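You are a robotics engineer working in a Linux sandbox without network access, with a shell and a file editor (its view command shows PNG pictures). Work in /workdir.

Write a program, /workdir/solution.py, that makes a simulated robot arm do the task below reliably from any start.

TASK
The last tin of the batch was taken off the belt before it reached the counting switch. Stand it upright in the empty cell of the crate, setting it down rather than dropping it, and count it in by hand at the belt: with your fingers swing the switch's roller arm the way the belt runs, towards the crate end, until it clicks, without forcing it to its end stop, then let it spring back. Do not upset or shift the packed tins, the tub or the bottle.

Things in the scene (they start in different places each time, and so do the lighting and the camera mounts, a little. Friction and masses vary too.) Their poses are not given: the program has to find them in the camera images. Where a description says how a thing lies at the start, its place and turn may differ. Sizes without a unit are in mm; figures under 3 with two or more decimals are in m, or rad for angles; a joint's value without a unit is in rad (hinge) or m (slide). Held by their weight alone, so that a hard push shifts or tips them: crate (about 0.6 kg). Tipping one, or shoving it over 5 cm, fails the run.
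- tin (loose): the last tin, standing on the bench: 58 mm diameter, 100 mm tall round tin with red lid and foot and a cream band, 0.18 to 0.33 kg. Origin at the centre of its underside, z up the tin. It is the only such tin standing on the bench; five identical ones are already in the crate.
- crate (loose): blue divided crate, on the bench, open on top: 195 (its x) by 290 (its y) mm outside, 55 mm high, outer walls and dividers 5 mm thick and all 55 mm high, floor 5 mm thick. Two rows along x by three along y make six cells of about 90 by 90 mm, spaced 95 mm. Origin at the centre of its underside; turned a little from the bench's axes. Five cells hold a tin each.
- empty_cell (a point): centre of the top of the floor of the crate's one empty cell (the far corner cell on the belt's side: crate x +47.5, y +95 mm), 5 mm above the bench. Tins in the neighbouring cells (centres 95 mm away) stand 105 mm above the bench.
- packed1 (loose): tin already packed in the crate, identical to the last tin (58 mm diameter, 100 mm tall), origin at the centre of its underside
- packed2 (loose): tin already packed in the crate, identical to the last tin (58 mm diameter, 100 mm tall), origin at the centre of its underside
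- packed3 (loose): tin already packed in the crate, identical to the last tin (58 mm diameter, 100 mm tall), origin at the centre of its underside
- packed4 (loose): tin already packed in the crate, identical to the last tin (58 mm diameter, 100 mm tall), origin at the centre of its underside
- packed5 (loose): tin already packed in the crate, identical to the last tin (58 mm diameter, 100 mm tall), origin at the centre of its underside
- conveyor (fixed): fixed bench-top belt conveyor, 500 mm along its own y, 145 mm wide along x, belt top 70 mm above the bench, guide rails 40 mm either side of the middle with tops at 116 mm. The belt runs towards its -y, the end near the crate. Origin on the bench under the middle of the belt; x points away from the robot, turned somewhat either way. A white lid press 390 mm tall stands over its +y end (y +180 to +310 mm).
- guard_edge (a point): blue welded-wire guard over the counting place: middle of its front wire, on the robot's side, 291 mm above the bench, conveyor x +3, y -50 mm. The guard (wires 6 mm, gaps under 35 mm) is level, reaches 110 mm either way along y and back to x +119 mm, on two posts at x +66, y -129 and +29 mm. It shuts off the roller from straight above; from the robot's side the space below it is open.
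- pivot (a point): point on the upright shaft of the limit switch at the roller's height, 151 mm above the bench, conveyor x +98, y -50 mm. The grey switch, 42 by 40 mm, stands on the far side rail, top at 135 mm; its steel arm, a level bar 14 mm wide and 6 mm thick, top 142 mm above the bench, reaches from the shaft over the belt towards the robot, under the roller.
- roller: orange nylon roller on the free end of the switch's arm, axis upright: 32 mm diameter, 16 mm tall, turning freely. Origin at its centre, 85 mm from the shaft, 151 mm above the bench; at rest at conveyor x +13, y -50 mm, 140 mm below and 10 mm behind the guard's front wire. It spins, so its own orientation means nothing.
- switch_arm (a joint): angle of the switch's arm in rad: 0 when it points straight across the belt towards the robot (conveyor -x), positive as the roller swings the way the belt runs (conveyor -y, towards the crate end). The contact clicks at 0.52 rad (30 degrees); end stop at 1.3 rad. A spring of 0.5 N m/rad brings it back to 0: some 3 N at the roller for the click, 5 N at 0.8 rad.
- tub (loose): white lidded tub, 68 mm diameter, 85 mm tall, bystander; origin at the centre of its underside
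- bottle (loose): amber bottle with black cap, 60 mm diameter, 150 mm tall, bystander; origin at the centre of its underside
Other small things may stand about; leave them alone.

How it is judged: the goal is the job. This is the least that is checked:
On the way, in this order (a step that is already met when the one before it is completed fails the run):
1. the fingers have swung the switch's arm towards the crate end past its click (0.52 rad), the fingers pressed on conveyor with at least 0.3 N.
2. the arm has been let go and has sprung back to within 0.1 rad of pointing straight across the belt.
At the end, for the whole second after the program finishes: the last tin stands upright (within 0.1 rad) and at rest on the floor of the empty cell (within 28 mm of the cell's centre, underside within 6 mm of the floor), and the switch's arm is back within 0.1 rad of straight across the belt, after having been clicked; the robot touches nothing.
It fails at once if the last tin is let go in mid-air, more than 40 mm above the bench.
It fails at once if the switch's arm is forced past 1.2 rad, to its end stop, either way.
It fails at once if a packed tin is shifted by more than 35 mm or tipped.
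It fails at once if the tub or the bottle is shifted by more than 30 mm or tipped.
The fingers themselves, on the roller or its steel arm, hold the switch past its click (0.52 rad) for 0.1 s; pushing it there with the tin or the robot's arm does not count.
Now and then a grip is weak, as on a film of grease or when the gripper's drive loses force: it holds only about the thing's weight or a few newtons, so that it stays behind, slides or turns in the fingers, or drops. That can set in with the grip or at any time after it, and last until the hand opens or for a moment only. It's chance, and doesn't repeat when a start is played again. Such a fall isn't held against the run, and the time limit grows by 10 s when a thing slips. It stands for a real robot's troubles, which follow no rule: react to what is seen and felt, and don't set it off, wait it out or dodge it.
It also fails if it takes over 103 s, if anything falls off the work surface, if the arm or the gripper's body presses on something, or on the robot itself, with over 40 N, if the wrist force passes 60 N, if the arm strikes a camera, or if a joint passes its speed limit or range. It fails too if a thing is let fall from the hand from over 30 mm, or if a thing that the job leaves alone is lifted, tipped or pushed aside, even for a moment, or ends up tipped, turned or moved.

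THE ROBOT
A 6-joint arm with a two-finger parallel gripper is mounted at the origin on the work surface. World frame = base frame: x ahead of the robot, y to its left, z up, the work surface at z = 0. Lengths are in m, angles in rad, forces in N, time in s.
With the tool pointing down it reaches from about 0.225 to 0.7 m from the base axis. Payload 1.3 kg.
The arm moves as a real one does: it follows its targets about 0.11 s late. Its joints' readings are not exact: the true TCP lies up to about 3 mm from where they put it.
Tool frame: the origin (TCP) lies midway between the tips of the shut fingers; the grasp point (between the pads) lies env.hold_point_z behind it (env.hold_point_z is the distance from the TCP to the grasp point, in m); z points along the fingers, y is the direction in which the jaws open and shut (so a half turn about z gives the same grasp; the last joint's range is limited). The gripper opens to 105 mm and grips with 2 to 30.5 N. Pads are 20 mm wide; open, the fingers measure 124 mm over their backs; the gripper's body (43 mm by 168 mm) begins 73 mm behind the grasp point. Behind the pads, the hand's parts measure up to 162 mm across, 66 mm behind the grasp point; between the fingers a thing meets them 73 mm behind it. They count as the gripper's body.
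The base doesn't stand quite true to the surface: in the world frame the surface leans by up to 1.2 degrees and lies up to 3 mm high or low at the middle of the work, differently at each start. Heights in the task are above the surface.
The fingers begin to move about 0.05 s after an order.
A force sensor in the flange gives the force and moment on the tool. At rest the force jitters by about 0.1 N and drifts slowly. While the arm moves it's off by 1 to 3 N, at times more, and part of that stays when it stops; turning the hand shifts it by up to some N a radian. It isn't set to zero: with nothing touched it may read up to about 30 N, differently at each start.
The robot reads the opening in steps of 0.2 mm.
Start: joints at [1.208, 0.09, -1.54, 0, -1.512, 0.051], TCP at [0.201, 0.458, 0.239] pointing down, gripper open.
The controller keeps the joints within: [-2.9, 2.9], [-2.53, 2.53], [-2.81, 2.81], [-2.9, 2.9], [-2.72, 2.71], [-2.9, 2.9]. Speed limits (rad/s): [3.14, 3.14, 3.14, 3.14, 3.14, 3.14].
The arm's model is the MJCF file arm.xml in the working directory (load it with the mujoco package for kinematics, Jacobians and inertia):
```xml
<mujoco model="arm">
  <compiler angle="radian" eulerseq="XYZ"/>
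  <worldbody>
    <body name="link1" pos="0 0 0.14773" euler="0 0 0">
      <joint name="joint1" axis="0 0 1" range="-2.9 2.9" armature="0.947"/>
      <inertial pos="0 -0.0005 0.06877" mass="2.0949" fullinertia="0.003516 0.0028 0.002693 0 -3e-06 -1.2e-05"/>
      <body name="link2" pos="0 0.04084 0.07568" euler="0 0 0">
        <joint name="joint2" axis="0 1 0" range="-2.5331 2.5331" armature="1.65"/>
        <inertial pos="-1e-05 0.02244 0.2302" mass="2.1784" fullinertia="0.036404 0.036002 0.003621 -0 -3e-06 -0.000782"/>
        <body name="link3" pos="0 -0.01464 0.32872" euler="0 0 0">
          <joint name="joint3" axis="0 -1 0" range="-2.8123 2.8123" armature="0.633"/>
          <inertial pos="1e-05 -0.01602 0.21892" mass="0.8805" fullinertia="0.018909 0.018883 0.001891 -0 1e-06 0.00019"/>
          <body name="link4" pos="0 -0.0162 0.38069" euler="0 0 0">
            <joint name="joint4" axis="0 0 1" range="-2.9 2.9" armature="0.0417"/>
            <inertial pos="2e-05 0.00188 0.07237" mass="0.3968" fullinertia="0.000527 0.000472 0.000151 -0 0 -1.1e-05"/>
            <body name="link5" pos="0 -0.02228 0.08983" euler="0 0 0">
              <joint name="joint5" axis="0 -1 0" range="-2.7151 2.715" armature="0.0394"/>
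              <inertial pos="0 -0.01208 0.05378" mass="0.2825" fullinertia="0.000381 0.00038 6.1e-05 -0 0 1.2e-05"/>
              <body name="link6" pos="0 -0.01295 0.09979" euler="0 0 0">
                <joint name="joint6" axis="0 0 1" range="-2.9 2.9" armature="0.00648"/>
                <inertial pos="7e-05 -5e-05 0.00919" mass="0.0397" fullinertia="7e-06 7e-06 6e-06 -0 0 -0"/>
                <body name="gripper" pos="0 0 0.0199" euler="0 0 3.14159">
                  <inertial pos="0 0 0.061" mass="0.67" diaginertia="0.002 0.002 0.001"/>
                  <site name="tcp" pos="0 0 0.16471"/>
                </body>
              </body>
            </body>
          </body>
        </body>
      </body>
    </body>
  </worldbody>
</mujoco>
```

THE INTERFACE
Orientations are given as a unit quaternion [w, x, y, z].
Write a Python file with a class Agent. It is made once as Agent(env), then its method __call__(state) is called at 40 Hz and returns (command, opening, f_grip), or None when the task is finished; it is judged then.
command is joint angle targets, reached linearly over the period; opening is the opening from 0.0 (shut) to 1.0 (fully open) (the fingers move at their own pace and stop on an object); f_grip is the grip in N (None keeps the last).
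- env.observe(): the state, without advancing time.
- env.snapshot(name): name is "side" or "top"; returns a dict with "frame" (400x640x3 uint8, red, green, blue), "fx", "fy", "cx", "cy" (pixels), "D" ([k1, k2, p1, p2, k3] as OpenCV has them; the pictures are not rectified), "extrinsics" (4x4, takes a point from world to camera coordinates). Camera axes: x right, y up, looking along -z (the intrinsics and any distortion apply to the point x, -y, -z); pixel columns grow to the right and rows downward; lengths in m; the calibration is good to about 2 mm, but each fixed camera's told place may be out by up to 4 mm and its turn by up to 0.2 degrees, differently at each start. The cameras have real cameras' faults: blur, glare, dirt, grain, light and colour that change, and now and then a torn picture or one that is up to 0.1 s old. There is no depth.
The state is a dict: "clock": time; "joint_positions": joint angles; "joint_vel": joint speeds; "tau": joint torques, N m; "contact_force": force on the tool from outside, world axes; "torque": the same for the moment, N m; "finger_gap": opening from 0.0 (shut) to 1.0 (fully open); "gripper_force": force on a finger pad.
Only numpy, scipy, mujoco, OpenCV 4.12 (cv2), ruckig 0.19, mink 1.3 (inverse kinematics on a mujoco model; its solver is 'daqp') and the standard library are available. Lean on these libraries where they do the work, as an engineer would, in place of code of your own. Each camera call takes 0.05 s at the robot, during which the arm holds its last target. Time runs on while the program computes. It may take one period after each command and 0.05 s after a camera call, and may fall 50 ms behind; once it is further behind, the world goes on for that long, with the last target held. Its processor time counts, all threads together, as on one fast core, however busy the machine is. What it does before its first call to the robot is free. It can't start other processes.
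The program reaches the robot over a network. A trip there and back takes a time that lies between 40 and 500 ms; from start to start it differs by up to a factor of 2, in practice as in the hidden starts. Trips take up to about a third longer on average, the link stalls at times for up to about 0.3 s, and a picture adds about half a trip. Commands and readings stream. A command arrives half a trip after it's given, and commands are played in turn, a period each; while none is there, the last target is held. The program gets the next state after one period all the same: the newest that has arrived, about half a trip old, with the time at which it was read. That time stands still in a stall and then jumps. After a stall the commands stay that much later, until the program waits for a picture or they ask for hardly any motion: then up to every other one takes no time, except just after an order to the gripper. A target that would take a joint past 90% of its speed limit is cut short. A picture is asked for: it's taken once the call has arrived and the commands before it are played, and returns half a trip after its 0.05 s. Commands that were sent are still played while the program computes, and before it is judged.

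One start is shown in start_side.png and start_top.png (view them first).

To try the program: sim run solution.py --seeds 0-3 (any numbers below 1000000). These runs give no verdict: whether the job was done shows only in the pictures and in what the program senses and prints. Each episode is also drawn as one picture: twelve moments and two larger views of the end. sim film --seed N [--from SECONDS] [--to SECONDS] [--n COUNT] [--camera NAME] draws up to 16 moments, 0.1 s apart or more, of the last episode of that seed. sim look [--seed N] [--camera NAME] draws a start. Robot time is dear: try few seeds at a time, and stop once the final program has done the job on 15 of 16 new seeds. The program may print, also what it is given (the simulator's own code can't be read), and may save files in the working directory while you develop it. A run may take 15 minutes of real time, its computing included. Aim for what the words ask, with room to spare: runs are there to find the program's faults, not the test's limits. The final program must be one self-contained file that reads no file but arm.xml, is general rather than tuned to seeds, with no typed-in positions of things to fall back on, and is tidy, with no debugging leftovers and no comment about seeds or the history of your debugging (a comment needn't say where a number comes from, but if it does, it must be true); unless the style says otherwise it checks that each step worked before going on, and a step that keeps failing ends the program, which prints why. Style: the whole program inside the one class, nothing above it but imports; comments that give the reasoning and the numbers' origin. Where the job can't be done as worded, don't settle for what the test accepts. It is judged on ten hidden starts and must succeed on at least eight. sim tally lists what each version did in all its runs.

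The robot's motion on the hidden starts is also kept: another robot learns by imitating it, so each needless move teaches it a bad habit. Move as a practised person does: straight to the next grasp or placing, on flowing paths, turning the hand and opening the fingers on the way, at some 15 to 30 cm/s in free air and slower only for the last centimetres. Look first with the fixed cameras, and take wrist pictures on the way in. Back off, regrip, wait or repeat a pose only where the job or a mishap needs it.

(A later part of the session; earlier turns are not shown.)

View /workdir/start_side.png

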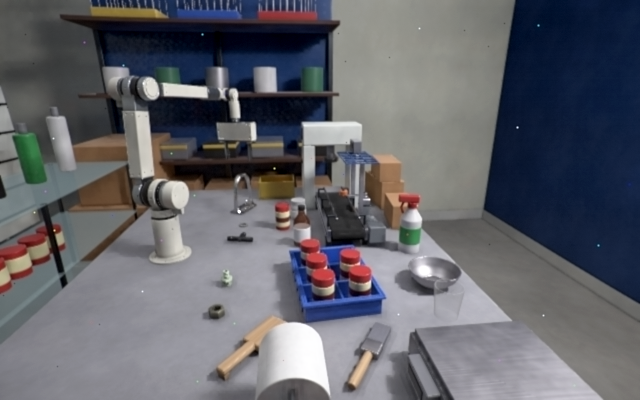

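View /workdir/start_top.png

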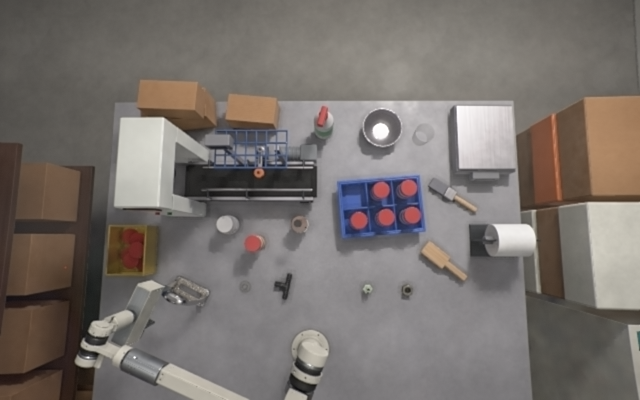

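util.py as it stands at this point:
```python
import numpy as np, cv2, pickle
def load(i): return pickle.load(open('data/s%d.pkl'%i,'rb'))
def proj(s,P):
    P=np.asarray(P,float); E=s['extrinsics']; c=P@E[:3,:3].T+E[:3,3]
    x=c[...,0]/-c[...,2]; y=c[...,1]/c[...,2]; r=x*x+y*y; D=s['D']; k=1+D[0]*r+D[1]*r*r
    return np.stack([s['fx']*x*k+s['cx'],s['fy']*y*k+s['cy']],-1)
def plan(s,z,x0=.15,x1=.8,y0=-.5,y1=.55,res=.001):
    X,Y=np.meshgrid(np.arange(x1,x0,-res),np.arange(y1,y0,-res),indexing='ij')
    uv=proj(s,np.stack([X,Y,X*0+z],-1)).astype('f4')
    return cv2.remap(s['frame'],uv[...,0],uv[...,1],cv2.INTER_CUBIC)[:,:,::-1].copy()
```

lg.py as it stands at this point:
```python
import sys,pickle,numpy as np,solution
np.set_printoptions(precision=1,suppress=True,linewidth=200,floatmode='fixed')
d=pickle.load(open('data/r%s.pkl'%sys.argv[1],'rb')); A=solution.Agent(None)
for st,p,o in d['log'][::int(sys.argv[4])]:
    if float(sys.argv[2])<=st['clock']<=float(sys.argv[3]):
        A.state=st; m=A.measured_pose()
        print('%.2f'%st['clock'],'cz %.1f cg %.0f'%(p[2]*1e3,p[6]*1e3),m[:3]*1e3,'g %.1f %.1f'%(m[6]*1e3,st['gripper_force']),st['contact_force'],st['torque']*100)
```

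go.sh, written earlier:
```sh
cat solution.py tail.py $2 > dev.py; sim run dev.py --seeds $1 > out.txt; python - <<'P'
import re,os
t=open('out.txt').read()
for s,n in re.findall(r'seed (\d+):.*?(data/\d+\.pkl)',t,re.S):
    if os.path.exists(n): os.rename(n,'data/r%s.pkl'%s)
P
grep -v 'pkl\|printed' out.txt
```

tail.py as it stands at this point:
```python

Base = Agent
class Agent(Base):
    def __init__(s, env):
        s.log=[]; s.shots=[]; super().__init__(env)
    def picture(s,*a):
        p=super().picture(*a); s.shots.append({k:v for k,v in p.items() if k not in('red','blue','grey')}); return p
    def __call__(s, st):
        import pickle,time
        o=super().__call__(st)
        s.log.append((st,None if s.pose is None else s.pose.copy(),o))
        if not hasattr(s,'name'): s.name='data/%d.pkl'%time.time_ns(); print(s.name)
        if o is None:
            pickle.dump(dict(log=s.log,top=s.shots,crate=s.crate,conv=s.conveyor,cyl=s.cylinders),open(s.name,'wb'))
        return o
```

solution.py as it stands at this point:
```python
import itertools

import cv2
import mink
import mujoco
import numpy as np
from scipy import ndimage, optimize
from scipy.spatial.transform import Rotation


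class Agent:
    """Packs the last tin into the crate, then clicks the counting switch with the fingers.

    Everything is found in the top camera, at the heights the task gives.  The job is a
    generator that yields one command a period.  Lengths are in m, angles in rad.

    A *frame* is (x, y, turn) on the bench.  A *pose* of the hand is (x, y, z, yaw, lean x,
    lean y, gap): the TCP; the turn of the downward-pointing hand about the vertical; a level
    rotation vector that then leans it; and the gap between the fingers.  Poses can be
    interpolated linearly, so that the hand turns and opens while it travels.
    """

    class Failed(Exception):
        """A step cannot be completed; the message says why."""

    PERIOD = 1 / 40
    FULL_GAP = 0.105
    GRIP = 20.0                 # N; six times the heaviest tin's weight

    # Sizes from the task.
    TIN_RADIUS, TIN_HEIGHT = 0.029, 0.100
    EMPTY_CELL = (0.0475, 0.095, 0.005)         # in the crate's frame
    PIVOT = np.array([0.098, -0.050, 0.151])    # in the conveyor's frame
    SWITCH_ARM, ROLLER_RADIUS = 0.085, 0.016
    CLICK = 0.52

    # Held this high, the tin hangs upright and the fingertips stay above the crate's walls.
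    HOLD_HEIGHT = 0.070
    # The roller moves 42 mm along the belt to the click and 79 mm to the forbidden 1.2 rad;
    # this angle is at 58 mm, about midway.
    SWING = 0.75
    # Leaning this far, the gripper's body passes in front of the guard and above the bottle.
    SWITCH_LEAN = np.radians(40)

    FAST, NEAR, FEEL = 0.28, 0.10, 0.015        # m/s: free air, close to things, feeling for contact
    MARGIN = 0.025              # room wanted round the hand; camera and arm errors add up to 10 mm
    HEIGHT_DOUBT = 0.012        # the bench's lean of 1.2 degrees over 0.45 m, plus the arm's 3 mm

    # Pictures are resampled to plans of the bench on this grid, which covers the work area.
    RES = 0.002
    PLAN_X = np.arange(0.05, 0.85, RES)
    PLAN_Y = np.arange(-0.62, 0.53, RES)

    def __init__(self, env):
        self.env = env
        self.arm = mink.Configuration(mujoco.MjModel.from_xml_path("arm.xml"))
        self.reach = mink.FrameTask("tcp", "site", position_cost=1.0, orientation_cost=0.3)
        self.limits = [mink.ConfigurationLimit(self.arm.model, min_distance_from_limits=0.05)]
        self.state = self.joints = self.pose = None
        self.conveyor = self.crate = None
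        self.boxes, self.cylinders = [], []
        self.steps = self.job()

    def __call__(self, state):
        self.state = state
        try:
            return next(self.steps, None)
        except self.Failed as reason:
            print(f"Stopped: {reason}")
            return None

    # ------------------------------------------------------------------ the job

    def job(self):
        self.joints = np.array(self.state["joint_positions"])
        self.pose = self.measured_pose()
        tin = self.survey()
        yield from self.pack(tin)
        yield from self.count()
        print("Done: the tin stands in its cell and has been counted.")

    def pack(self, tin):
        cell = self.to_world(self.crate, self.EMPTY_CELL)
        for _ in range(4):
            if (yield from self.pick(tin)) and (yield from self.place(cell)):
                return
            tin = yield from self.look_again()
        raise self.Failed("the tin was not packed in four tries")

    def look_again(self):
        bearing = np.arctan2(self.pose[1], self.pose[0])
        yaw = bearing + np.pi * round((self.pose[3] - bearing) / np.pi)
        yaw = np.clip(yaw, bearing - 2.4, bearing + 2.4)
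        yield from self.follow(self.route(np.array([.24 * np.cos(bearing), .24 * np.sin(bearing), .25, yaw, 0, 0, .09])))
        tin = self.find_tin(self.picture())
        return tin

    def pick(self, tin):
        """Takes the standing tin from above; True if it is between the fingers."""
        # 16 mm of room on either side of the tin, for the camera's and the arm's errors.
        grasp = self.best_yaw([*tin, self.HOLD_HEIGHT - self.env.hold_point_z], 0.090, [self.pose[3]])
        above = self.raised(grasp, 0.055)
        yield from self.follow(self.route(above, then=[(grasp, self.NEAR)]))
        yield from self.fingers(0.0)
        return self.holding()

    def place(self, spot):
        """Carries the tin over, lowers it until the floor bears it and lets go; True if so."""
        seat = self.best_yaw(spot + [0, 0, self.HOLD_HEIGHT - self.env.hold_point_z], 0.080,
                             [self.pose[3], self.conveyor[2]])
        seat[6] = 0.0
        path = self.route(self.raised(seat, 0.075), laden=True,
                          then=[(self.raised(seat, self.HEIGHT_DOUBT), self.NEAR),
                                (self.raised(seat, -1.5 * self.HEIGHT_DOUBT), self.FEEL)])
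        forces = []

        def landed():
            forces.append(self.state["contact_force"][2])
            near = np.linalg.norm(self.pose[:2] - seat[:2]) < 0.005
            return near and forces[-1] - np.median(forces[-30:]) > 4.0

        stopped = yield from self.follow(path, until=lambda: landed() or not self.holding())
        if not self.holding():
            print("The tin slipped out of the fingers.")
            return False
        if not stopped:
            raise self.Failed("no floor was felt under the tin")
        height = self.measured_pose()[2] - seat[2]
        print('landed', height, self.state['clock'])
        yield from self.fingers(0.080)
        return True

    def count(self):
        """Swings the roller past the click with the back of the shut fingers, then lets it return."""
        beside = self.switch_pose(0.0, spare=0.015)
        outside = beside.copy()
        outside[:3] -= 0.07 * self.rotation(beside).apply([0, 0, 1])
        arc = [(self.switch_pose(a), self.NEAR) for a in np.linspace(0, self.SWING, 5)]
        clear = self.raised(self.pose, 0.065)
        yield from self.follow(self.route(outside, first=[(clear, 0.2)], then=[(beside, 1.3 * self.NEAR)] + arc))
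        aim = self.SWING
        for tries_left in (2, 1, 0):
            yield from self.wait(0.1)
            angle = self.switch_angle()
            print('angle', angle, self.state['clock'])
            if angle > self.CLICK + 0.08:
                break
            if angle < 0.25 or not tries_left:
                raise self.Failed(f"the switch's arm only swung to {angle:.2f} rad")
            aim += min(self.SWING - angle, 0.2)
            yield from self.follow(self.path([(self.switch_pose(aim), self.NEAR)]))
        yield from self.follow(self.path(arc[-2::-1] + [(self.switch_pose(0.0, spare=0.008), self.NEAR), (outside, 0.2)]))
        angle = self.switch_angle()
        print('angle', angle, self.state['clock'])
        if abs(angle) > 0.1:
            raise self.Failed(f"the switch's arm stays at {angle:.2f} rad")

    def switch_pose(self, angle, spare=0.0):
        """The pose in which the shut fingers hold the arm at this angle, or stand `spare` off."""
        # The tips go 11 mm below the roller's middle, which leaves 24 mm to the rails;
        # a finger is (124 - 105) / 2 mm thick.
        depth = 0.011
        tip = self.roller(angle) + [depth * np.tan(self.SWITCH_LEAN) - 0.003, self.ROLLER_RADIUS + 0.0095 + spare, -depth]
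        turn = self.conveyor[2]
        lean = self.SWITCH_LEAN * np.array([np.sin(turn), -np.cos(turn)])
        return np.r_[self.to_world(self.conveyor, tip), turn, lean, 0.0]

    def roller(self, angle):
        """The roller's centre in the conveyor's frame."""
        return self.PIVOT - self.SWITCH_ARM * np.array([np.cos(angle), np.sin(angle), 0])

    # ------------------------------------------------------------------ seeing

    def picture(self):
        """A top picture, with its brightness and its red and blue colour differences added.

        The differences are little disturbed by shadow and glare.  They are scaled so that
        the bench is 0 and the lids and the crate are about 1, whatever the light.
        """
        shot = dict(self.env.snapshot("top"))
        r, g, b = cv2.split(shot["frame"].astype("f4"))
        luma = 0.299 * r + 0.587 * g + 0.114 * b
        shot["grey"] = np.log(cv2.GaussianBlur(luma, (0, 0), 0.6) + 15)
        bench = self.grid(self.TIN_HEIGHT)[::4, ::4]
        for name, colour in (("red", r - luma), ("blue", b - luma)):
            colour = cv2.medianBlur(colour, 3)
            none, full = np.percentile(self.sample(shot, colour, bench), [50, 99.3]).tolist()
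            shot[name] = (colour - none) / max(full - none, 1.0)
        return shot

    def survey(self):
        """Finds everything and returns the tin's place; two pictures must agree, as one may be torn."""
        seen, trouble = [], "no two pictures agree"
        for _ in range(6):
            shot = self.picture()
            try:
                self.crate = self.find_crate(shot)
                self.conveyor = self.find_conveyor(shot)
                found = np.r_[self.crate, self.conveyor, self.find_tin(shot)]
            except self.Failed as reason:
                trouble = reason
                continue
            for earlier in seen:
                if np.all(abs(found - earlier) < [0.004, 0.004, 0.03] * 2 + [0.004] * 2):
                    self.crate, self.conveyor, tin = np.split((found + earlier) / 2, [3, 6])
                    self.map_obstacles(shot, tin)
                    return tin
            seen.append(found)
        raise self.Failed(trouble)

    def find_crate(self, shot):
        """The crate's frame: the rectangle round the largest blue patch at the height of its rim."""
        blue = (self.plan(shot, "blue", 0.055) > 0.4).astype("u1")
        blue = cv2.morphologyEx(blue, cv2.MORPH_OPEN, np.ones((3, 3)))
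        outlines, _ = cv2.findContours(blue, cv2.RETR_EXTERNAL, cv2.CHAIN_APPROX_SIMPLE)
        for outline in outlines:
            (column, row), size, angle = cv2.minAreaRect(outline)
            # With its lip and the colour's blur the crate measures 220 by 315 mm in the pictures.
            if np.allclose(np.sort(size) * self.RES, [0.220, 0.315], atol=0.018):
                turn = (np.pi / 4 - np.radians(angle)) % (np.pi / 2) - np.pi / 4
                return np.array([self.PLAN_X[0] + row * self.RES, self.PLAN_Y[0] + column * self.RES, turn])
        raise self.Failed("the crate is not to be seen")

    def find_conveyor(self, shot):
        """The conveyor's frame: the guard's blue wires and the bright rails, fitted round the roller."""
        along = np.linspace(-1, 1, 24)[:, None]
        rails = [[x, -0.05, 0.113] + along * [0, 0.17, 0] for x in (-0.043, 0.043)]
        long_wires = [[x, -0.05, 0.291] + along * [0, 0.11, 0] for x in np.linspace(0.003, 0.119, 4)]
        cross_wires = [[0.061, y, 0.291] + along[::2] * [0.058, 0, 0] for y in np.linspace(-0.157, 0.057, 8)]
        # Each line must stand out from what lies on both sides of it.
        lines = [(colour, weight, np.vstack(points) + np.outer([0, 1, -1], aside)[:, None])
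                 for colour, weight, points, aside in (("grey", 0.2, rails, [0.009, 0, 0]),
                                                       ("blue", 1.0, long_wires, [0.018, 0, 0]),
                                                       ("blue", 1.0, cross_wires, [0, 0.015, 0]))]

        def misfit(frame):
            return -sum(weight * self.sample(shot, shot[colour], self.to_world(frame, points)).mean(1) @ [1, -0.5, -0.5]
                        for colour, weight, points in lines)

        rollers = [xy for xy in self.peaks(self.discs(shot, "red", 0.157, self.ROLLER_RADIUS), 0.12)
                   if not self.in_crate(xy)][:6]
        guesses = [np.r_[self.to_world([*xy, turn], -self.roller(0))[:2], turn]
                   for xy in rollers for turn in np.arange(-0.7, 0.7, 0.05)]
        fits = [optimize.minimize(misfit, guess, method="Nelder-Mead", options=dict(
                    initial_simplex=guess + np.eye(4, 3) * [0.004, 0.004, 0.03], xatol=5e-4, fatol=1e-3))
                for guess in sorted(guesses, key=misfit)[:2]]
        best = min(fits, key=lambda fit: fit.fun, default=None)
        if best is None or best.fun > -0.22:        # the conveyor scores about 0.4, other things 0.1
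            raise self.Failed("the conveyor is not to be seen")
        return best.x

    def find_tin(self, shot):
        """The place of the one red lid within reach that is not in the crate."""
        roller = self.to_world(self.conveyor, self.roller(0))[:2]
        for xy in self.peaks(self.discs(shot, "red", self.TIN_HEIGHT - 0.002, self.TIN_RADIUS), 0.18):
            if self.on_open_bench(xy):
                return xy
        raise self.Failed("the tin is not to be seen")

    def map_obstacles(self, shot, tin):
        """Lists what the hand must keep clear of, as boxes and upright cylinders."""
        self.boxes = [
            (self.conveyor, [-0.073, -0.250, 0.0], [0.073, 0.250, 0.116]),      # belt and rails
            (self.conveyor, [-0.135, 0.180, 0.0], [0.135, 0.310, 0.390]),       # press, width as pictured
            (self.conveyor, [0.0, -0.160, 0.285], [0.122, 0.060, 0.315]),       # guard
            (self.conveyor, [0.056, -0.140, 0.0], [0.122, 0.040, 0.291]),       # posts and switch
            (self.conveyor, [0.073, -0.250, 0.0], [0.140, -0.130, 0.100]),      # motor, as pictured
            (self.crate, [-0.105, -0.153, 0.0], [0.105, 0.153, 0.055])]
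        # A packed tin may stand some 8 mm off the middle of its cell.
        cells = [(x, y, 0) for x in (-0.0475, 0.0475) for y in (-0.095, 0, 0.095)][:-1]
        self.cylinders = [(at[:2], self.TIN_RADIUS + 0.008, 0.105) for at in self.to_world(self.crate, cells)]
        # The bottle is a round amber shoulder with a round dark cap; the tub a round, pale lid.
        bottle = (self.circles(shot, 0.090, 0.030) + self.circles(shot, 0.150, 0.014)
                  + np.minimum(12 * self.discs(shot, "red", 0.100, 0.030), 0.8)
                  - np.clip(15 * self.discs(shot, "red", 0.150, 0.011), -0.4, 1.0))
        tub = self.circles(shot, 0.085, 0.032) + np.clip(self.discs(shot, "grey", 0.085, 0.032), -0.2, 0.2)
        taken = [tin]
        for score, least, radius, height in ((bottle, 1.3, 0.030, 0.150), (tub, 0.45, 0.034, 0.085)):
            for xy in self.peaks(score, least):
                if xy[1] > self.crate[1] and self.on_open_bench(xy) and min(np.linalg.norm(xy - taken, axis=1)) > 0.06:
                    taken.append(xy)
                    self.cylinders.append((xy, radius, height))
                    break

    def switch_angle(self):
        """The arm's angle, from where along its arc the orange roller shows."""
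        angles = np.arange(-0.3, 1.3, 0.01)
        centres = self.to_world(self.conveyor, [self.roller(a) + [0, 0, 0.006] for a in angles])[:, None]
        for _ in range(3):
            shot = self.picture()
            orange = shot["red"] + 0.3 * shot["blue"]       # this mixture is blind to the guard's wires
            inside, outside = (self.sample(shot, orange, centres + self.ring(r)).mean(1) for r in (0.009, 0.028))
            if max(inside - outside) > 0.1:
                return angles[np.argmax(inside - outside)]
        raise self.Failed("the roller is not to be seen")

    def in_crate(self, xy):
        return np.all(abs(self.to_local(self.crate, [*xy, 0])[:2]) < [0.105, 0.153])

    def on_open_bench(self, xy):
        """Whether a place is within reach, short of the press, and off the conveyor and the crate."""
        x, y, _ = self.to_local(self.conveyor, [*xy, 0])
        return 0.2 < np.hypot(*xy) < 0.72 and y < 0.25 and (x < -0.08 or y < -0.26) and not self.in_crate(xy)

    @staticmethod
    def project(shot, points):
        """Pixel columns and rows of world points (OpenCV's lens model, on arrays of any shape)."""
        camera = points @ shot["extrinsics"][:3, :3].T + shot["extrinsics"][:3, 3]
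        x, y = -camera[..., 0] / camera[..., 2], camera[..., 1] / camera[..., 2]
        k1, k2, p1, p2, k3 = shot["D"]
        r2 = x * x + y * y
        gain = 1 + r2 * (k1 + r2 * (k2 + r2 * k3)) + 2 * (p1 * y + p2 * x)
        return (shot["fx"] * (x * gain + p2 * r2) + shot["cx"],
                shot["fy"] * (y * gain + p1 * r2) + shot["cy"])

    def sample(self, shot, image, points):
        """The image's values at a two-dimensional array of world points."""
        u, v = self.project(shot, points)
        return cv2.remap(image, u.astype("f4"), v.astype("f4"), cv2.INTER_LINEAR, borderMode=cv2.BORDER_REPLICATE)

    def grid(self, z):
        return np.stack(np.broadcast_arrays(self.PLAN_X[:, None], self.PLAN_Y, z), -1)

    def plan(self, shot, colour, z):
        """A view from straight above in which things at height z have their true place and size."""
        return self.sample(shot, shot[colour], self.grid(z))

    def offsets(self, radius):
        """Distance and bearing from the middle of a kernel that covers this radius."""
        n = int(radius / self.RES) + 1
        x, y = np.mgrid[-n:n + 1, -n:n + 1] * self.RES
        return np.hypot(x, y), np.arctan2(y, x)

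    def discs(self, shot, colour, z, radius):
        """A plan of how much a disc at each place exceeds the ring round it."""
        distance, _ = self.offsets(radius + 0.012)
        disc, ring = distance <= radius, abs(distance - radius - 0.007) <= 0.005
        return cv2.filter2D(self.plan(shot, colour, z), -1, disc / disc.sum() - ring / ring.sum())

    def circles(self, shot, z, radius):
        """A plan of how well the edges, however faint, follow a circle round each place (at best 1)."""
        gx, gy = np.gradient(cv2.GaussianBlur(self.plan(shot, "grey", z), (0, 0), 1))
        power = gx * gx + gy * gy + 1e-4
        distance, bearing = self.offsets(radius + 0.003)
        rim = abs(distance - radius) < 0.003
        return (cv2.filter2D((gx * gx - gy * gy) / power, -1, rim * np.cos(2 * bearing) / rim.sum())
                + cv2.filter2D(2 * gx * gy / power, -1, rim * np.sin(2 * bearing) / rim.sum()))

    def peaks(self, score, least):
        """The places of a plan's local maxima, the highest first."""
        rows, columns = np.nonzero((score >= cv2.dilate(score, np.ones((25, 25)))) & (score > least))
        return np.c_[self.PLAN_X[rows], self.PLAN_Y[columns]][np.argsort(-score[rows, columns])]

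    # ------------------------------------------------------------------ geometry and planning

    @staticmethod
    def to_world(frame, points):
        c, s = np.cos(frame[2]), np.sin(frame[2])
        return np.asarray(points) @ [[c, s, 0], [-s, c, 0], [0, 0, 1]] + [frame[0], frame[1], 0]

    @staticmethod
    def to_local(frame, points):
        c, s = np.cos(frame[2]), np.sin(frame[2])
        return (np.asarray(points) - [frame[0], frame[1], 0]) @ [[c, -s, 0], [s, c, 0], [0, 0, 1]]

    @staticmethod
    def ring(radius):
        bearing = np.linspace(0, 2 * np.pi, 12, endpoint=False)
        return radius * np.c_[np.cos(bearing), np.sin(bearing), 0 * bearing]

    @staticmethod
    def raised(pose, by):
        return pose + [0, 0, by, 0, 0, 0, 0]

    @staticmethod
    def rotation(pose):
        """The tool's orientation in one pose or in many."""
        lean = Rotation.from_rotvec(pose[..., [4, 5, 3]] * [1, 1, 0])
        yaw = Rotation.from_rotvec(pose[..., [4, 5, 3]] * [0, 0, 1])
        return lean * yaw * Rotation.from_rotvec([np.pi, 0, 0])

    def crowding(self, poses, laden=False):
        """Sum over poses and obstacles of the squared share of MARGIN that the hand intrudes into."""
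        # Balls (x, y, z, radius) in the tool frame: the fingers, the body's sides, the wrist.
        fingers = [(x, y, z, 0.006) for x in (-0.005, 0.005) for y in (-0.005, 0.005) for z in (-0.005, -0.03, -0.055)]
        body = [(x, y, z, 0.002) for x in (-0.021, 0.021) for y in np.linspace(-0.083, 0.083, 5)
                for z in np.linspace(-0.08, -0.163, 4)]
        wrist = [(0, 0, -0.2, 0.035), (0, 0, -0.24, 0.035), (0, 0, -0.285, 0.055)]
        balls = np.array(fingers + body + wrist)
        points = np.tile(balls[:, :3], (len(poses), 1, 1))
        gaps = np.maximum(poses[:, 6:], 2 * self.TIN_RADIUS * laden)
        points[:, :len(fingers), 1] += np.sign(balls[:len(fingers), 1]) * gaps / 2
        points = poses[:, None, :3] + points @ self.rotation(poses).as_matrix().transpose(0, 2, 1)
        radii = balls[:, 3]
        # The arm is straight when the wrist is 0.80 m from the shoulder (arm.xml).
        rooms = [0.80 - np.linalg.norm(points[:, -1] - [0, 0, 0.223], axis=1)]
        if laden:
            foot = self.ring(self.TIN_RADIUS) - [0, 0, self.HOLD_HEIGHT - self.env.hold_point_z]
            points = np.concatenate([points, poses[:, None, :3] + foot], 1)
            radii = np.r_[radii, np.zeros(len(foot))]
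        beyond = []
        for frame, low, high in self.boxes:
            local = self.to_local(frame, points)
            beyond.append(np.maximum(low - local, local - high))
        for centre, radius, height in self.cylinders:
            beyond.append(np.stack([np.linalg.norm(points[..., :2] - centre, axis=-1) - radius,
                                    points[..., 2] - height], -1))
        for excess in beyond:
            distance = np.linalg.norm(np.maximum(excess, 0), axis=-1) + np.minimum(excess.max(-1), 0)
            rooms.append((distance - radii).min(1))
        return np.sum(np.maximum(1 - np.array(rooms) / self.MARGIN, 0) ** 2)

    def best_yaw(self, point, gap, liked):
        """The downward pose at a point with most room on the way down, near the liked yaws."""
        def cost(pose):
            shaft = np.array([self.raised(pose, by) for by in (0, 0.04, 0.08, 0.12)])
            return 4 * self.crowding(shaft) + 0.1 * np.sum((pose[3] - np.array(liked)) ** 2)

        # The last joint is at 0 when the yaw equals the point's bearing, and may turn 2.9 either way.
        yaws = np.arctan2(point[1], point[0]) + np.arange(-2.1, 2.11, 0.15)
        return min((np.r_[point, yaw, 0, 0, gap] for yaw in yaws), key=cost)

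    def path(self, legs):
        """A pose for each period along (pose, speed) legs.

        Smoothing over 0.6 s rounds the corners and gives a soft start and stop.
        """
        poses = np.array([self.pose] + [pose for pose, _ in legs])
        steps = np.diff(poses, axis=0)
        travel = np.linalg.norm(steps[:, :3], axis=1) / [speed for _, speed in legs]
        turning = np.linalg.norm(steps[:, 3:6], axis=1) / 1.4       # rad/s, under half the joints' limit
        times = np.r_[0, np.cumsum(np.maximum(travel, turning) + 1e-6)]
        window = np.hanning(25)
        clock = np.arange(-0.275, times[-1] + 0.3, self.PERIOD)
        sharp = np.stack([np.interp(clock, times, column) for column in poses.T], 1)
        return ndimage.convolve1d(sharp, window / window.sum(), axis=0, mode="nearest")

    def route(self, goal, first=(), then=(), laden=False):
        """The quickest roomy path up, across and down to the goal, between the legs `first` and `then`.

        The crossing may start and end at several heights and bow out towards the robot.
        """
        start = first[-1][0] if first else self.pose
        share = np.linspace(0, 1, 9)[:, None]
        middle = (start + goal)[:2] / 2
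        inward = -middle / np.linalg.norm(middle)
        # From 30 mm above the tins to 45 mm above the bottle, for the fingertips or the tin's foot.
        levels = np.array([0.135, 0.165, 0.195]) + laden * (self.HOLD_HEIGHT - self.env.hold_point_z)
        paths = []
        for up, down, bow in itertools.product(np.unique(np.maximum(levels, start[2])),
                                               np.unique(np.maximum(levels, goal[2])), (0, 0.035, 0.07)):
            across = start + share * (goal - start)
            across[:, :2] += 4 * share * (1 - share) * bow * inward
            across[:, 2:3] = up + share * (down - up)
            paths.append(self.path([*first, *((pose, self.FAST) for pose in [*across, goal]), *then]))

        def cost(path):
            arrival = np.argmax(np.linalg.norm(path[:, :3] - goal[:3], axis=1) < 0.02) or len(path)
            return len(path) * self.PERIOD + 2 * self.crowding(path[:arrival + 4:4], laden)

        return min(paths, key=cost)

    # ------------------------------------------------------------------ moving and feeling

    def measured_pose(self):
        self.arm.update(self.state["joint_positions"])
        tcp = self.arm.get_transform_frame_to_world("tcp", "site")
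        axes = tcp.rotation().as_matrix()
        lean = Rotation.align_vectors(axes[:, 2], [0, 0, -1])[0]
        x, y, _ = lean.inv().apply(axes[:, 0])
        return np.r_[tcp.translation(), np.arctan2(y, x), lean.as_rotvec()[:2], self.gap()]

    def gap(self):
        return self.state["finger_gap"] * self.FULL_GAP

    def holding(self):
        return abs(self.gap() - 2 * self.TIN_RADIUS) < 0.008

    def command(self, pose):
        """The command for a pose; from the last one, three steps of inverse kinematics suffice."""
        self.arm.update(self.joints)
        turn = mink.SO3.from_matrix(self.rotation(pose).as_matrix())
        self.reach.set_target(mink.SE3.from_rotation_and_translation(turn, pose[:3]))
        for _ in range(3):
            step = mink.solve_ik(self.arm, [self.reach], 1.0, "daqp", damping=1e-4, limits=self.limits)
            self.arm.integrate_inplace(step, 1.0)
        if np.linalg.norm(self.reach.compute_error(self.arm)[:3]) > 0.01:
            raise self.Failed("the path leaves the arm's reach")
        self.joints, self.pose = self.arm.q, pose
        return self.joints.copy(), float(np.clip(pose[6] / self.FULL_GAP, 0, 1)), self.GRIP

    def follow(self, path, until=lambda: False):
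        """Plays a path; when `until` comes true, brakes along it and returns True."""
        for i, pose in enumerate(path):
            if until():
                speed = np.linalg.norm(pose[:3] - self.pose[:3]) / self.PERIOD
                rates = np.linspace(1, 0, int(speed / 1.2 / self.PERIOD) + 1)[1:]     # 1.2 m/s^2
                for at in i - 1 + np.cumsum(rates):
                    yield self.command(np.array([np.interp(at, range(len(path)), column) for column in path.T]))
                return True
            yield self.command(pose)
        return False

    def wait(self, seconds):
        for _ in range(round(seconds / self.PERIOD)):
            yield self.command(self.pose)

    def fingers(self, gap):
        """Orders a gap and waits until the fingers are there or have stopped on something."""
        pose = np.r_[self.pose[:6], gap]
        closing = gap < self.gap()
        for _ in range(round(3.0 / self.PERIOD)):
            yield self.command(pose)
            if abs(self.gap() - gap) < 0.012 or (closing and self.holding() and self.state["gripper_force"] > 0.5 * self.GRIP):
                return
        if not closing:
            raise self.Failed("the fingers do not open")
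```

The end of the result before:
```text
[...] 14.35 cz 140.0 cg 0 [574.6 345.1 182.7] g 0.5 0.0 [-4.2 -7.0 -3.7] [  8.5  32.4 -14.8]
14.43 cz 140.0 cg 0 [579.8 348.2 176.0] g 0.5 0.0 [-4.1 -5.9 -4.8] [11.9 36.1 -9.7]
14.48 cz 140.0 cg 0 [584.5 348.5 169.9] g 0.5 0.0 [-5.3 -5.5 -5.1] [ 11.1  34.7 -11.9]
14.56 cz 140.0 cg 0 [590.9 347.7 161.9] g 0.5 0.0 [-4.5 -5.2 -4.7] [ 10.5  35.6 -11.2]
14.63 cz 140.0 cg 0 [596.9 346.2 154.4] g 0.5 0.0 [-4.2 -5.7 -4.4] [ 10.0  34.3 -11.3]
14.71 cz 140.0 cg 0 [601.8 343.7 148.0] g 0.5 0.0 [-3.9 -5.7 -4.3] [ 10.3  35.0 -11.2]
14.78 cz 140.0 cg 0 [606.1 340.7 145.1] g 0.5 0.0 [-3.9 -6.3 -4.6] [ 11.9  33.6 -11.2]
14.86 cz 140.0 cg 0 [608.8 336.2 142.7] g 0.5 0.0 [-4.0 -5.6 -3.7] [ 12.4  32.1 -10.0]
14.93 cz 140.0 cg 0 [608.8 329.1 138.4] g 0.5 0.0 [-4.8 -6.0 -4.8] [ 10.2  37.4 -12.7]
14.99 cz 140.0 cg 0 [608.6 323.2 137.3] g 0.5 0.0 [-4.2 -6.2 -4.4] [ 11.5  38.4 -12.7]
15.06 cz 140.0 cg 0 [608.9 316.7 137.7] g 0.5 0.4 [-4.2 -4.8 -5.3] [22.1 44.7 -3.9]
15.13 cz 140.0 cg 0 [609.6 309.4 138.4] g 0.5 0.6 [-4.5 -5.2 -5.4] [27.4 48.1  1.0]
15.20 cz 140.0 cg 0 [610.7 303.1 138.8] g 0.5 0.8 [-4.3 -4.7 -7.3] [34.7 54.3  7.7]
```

```bash
cd /workdir; python - <<'E'
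s=open('solution.py').read()
s=s.replace("GRIP = 20.0                 # N; six times the heaviest tin's weight","GRIP = 14.0                 # N; four times the heaviest tin's weight, yet it slides if it is rammed")
s=s.replace("HOLD_HEIGHT = 0.070","HOLD_HEIGHT = 0.072").replace("0.28, 0.10, 0.015 ","0.28, 0.10, 0.014 ")
s=s.replace("at 58 mm, about midway.\n    SWING = 0.75","at 60 mm, midway.\n    SWING = 0.78")
s=s.replace("""        tip = self.roller(angle) + [depth * np.tan(self.SWITCH_LEAN) - 0.003, self.ROLLER_RADIUS + 0.0095 + spare, -depth]""","""        # As the steel arm swings round towards the fingertips, they draw back from it.
        ahead = depth * np.tan(self.SWITCH_LEAN) - 0.018 * np.sin(angle)
        tip = self.roller(angle) + [ahead, self.ROLLER_RADIUS + 0.0095 + spare, -depth]""")
a=s.index("        forces = []\n"); b=s.index("    def count(self)")
s=s[:a]+'''        lowest, forces = path[-1], []

        def borne():
            forces.append(self.state["contact_force"][2])
            height = self.measured_pose()[2] - seat[2]
            if np.linalg.norm(self.measured_pose()[:2] - seat[:2]) > 0.01 or height > 0.07:
                return False
            return forces[-1] - np.median(forces[-30:]) > (3.0 if height < self.HEIGHT_DOUBT else 7.0)

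        felt = yield from self.follow(np.vstack([path] + [lowest] * 25), until=lambda: borne() or not self.holding())
        if not self.holding():
            print("The tin slipped out of the fingers.", self.state['clock'], self.measured_pose().round(3))
            return False
        height = self.measured_pose()[2] - seat[2]
        print('landed', felt, round(height,4), self.state['clock'])
        if height > self.HEIGHT_DOUBT:
            yield from self.wait(0.8)
        eased = np.r_[self.pose[:2], self.measured_pose()[2], self.pose[3:]]
        yield from self.follow(np.linspace(self.pose, eased, 9))
        yield from self.fingers(0.076)
        return True

'''+s[b:]
s=s.replace("levels = np.array([0.135, 0.165, 0.195])","levels = np.array([0.145, 0.170, 0.195])").replace("From 30 mm above the tins","From 40 mm above the tins")
s=s.replace("[0, 0, self.HOLD_HEIGHT - self.env.hold_point_z]\n            points","[0, 0, self.HOLD_HEIGHT]\n            points")
open('solution.py','w').write(s)
t=open('tail.py').read()
t=t.replace("        if o is None:\n","""        if o is None:
            c=s.to_world(s.crate,s.EMPTY_CELL)[:2]; L=s.peaks(s.discs(s.last,'red',.103,.029),.18)
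            print('cell offset mm',((L[np.argmin(np.linalg.norm(L-c,axis=1))]-c)*1e3).round())
""").replace("; return p","; s.last=p; return p")
open('tail.py','w').write(t)
E
bash go.sh 1-8
```

```text
seed 1: ran (20.07 s, 0.29 s of it while the program computed)
  peaks (forces smoothed over 0.04 s; joint_speed as a share of its limit): {'wrist_N': 18.44, 'joint_speed': 0.41}
    landed True -0.0006 9.9583
    angle 0.6800000000000008 15.3833
    angle 2.7755575615628914e-16 17.8
    Done: the tin stands in its cell and has been counted.
    cell offset mm [1. 7.]
seed 2: ran (18.57 s, 0.3 s of it while the program computed)
  peaks (forces smoothed over 0.04 s; joint_speed as a share of its limit): {'wrist_N': 18.23, 'joint_speed': 0.56}
    landed True -0.0044 9.4667
    angle 0.7000000000000008 14.0833
    angle -0.01999999999999974 16.3583
    Done: the tin stands in its cell and has been counted.
    cell offset mm [ 4. -3.]
seed 3: ran (18.71 s, 0.29 s of it while the program computed)
  peaks (forces smoothed over 0.04 s; joint_speed as a share of its limit): {'wrist_N': 16.61, 'joint_speed': 0.51}
    landed True 0.0017 9.4167
    angle 0.7300000000000009 14.0833
    angle 0.020000000000000295 16.3833
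    Done: the tin stands in its cell and has been counted.
    cell offset mm [ 4. -2.]
seed 4: ran (17.12 s, 0.23 s of it while the program computed)
  peaks (forces smoothed over 0.04 s; joint_speed as a share of its limit): {'wrist_N': 18.41, 'joint_speed': 0.49}
    landed True 0.0009 8.9167
    Stopped: the roller is not to be seen
    cell offset mm [-0.  0.]
seed 5: ran (19.11 s, 0.26 s of it while the program computed)
  peaks (forces smoothed over 0.04 s; joint_speed as a share of its limit): {'wrist_N': 18.46, 'joint_speed': 0.46}
    landed True -0.0081 10.0667
    angle 0.7200000000000009 14.75
    angle -0.01999999999999974 17.0167
    Done: the tin stands in its cell and has been counted.
    cell offset mm [ 1. -1.]
seed 6: ran (18.21 s, 0.27 s of it while the program computed)
  peaks (forces smoothed over 0.04 s; joint_speed as a share of its limit): {'wrist_N': 12.4, 'joint_speed': 0.37}
    landed True -0.006 9.4667
    angle 0.7200000000000009 13.8833
    angle 2.7755575615628914e-16 16.1
    Done: the tin stands in its cell and has been counted.
    cell offset mm [ 4. -0.]
seed 7: ran (17.72 s, 0.2 s of it while the program computed)
  peaks (forces smoothed over 0.04 s; joint_speed as a share of its limit): {'wrist_N': 14.56, 'joint_speed': 0.55}
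    landed True -0.0014 8.8
    angle 0.7500000000000009 13.3917
    angle 2.7755575615628914e-16 15.725
    Done: the tin stands in its cell and has been counted.
    cell offset mm [ 4. -2.]
seed 8: ran (19.65 s, 0.3 s of it while the program computed)
  peaks (forces smoothed over 0.04 s; joint_speed as a share of its limit): {'wrist_N': 17.57, 'joint_speed': 0.58}
    landed True -0.0011 10.125
    angle 0.7600000000000009 15.05
    angle 0.020000000000000295 17.4583
    Done: the tin stands in its cell and has been counted.
    cell offset mm [ 4. -3.]
seed 1 drawn, picture: /workdir/pics/film_46_1.png
seed 2 drawn, picture: /workdir/pics/film_46_2.png
seed 3 drawn, picture: /workdir/pics/film_46_3.png
seed 4 drawn, picture: /workdir/pics/film_46_4.png
seed 5 drawn, picture: /workdir/pics/film_46_5.png
seed 6 drawn, picture: /workdir/pics/film_46_6.png
seed 7 drawn, picture: /workdir/pics/film_46_7.png
seed 8 drawn, picture: /workdir/pics/film_46_8.png
8 run
```

```bash
cd /workdir; cat > t5.py <<'E'
from util import *
import solution,sys
class Env:
    def snapshot(s,n): return s.s
rows=[]
for i in sys.argv[1:]:
    d=pickle.load(open('data/r%s.pkl'%i,'rb')); e=Env(); A=solution.Agent(e); A.conveyor=d['conv']; e.s=d['top'][2]; s=A.picture()
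    X,Y=np.meshgrid(np.arange(.14,-.06,-.001)[:200],np.arange(.02,-.18,-.001)[:200],indexing='ij'); P=A.to_world(d['conv'],np.stack([X,Y,X*0+.157],-1))
    ang=np.arange(-.3,1.3,.01); C=A.to_world(A.conveyor,[A.roller(a)+[0,0,.006] for a in ang])[:,None]; col=[A.sample(s,s['frame'],P)[:,:,::-1]]
    for k in(0,.3):
        o=s['red']+k*s['blue']; a,b=(A.sample(s,o,C+A.ring(r)).mean(1) for r in(.009,.028)); print(i,k,ang[np.argmax(a-b)].round(2),(a-b).max().round(2),(a-b)[:50].max().round(2),end=' | ')
        col.append(np.dstack([np.clip(80+400*A.sample(s,o,P),0,255).astype('u1')]*3))
    print(); rows.append(np.vstack(col))
cv2.imwrite('z.png',np.hstack(rows))
E
python t5.py 1 2 3 4 5 6 7 8; python lg.py 4 12.5 15 3; python lg.py 2 9.3 10.6 2
```

View /workdir/z.png

```text
1 0 0.7 0.22 0.01 | 1 0.3 0.68 0.15 0.02 | 
2 0 0.74 0.2 -0.01 | 2 0.3 0.7 0.15 0.02 | 
3 0 0.73 0.26 0.04 | 3 0.3 0.73 0.19 0.02 | 
4 0 0.79 0.09 0.03 | 4 0.3 0.75 0.09 0.02 | 
5 0 0.71 0.28 0.05 | 5 0.3 0.72 0.23 0.02 | 
6 0 0.67 0.15 0.0 | 6 0.3 0.72 0.12 0.01 | 
7 0 0.76 0.27 0.02 | 7 0.3 0.75 0.18 0.02 | 
8 0 0.73 0.34 0.0 | 8 0.3 0.76 0.15 0.03 | 
12.51 cz 153.9 cg 0 [561.4 232.4 192.4] g 8.1 0.0 [-8.0  0.8 -3.8] [ 7.4 56.6 -2.6]
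12.59 cz 148.0 cg 0 [565.4 253.4 193.9] g 5.1 0.0 [-8.1  3.1 -4.1] [ 9.4 58.7 -2.3]
12.67 cz 143.7 cg 0 [569.5 269.1 193.6] g 2.8 0.0 [-8.0  2.6 -3.6] [ 7.4 59.7 -1.3]
12.77 cz 141.2 cg 0 [575.8 283.4 190.1] g 1.0 0.0 [-8.2  2.5 -3.5] [ 7.4 57.8  0.2]
12.84 cz 140.2 cg 0 [581.4 288.9 184.9] g 0.5 0.0 [-8.3  2.1 -3.6] [ 6.8 60.8 -1.4]
12.90 cz 140.0 cg 0 [585.5 291.8 179.8] g 0.5 0.0 [-8.6  1.8 -3.1] [ 5.8 61.9 -1.3]
12.97 cz 140.0 cg 0 [591.3 293.8 172.8] g 0.5 0.0 [-8.4  2.2 -3.2] [ 5.7 60.9 -1.3]
13.03 cz 140.0 cg 0 [596.0 294.4 167.1] g 0.5 0.0 [-8.4  2.3 -3.7] [ 5.7 62.7 -1.8]
13.11 cz 140.0 cg 0 [602.1 294.4 159.9] g 0.5 0.0 [-8.1  2.5 -4.4] [ 5.9 60.0 -1.1]
13.19 cz 140.0 cg 0 [608.1 292.6 151.9] g 0.5 0.0 [-8.6  2.7 -3.9] [ 8.9 59.8 -0.9]
13.27 cz 140.0 cg 0 [612.0 289.1 146.1] g 0.5 0.0 [-8.4  2.8 -3.5] [ 7.5 62.9 -0.5]
13.32 cz 140.0 cg 0 [615.1 285.7 144.7] g 0.5 0.0 [-9.0  3.1 -3.5] [ 9.1 61.4 -0.6]
13.40 cz 140.0 cg 0 [617.8 280.1 143.1] g 0.5 0.2 [-9.0  2.8 -3.8] [ 9.2 57.8  0.7]
13.47 cz 140.0 cg 0 [618.0 272.8 139.7] g 0.5 0.4 [-8.0  3.0 -3.4] [15.7 55.2  5.4]
13.58 cz 140.0 cg 0 [618.3 262.1 139.2] g 0.5 0.8 [-8.7  4.4 -3.7] [25.8 59.2 15.3]
13.65 cz 140.0 cg 0 [618.9 255.5 139.2] g 0.5 1.0 [-8.9  4.7 -4.3] [33.6 64.3 21.5]
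13.72 cz 140.0 cg 0 [620.3 248.4 139.4] g 0.5 1.3 [-8.2  4.9 -4.2] [41.7 64.9 29.6]
13.80 cz 140.0 cg 0 [622.3 241.5 139.4] g 0.5 1.7 [-8.3  5.2 -5.1] [48.3 72.2 37.7]
9.30 cz 54.7 cg 0 [ 572.1 -190.8   63.0] g 57.7 14.0 [ -0.7  -3.5 -11.5] [17.1  5.2 -4.1]
9.35 cz 54.0 cg 0 [ 572.1 -190.8   62.3] g 57.7 14.0 [ -0.4  -2.9 -11.0] [15.5  5.5 -3.0]
9.40 cz 53.3 cg 0 [ 572.1 -190.9   61.6] g 57.7 14.0 [ -0.9  -2.9 -11.0] [16.1  5.3 -3.9]
9.42 cz 52.6 cg 0 [ 572.1 -190.9   61.4] g 57.7 14.0 [ -1.2  -3.2 -11.2] [16.4  4.4 -3.3]
9.47 cz 52.3 cg 0 [ 572.2 -190.9   61.1] g 57.7 14.0 [-1.8 -3.0 -7.8] [24.6 25.6 -2.2]
9.52 cz 54.5 cg 0 [ 572.5 -191.1   61.1] g 57.7 14.0 [-2.4 -3.3 -6.7] [31.7 31.8 -2.4]
9.62 cz 56.7 cg 0 [ 573.1 -191.2   61.0] g 57.7 14.0 [-3.5 -2.6 -2.8] [48.8 61.1  0.3]
9.62 cz 58.9 cg 0 [ 573.1 -191.2   61.0] g 57.7 14.0 [-3.5 -2.6 -2.8] [48.8 61.1  0.3]
9.73 cz 61.1 cg 0 [ 573.7 -191.4   61.0] g 57.7 14.1 [-4.3 -2.3  0.8] [67.3 88.1  0.5]
9.78 cz 61.1 cg 76 [ 574.0 -191.5   61.0] g 57.7 14.1 [-4.7 -1.8  2.3] [72.5 98.4  1.2]
9.83 cz 61.1 cg 76 [ 574.3 -191.6   61.0] g 57.7 14.1 [-4.9 -1.6  3.7] [ 80.4 109.8   2.4]
9.88 cz 61.1 cg 76 [ 574.5 -191.6   61.0] g 57.8 14.1 [-5.2 -1.3  4.7] [ 86.9 119.5   2.0]
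9.94 cz 61.1 cg 76 [ 574.8 -191.7   61.0] g 57.8 14.1 [-5.8 -1.7  6.3] [ 95.2 131.2   1.2]
9.99 cz 61.1 cg 76 [ 575.1 -191.8   61.0] g 57.8 14.1 [-5.9 -1.2  7.5] [100.2 138.7   1.5]
10.04 cz 61.1 cg 76 [ 575.2 -191.8   61.0] g 57.8 14.2 [-6.2 -1.0  8.1] [100.4 141.6   1.9]
10.09 cz 61.1 cg 76 [ 575.2 -191.8   61.0] g 57.8 14.2 [-5.9 -1.4  8.1] [100.2 140.7   2.1]
10.14 cz 61.1 cg 76 [ 575.1 -191.8   61.0] g 57.8 14.1 [-4.0 -2.0  6.1] [75.4 96.6 -0.2]
10.19 cz 61.1 cg 76 [ 575.0 -191.8   61.1] g 57.7 14.0 [-1.4 -3.2  2.0] [43.5 33.1 -4.3]
10.22 cz 61.1 cg 76 [ 574.9 -191.8   61.1] g 57.7 14.0 [ 0.4 -3.7 -1.1] [21.8 -4.6 -6.2]
10.28 cz 61.1 cg 76 [ 573.4 -191.4   60.0] g 61.4 0.0 [ -1.3  -2.6 -11.8] [19.8 14.7 -2.5]
10.32 cz 61.1 cg 76 [ 572.8 -191.2   60.0] g 69.6 0.0 [ 0.1 -3.2 -9.8] [15.1  4.1 -3.2]
10.38 cz 61.3 cg 76 [ 572.4 -191.1   60.0] g 73.8 0.0 [-0.8 -2.8 -9.4] [16.5  6.0 -2.9]
10.41 cz 61.8 cg 76 [ 572.3 -191.1   59.9] g 74.9 0.0 [-0.6 -3.0 -9.5] [15.7  6.2 -3.4]
10.46 cz 63.2 cg 76 [ 572.2 -191.1   60.0] g 75.6 0.0 [-0.4 -3.2 -9.5] [15.5  5.9 -2.2]
10.51 cz 65.8 cg 76 [ 572.0 -191.0   59.9] g 75.9 0.0 [-0.6 -3.1 -9.8] [17.2  8.5 -3.1]
10.57 cz 70.0 cg 76 [ 571.9 -191.0   59.9] g 75.9 0.0 [ -0.5  -3.2 -10.0] [15.9  6.3 -3.1]
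```

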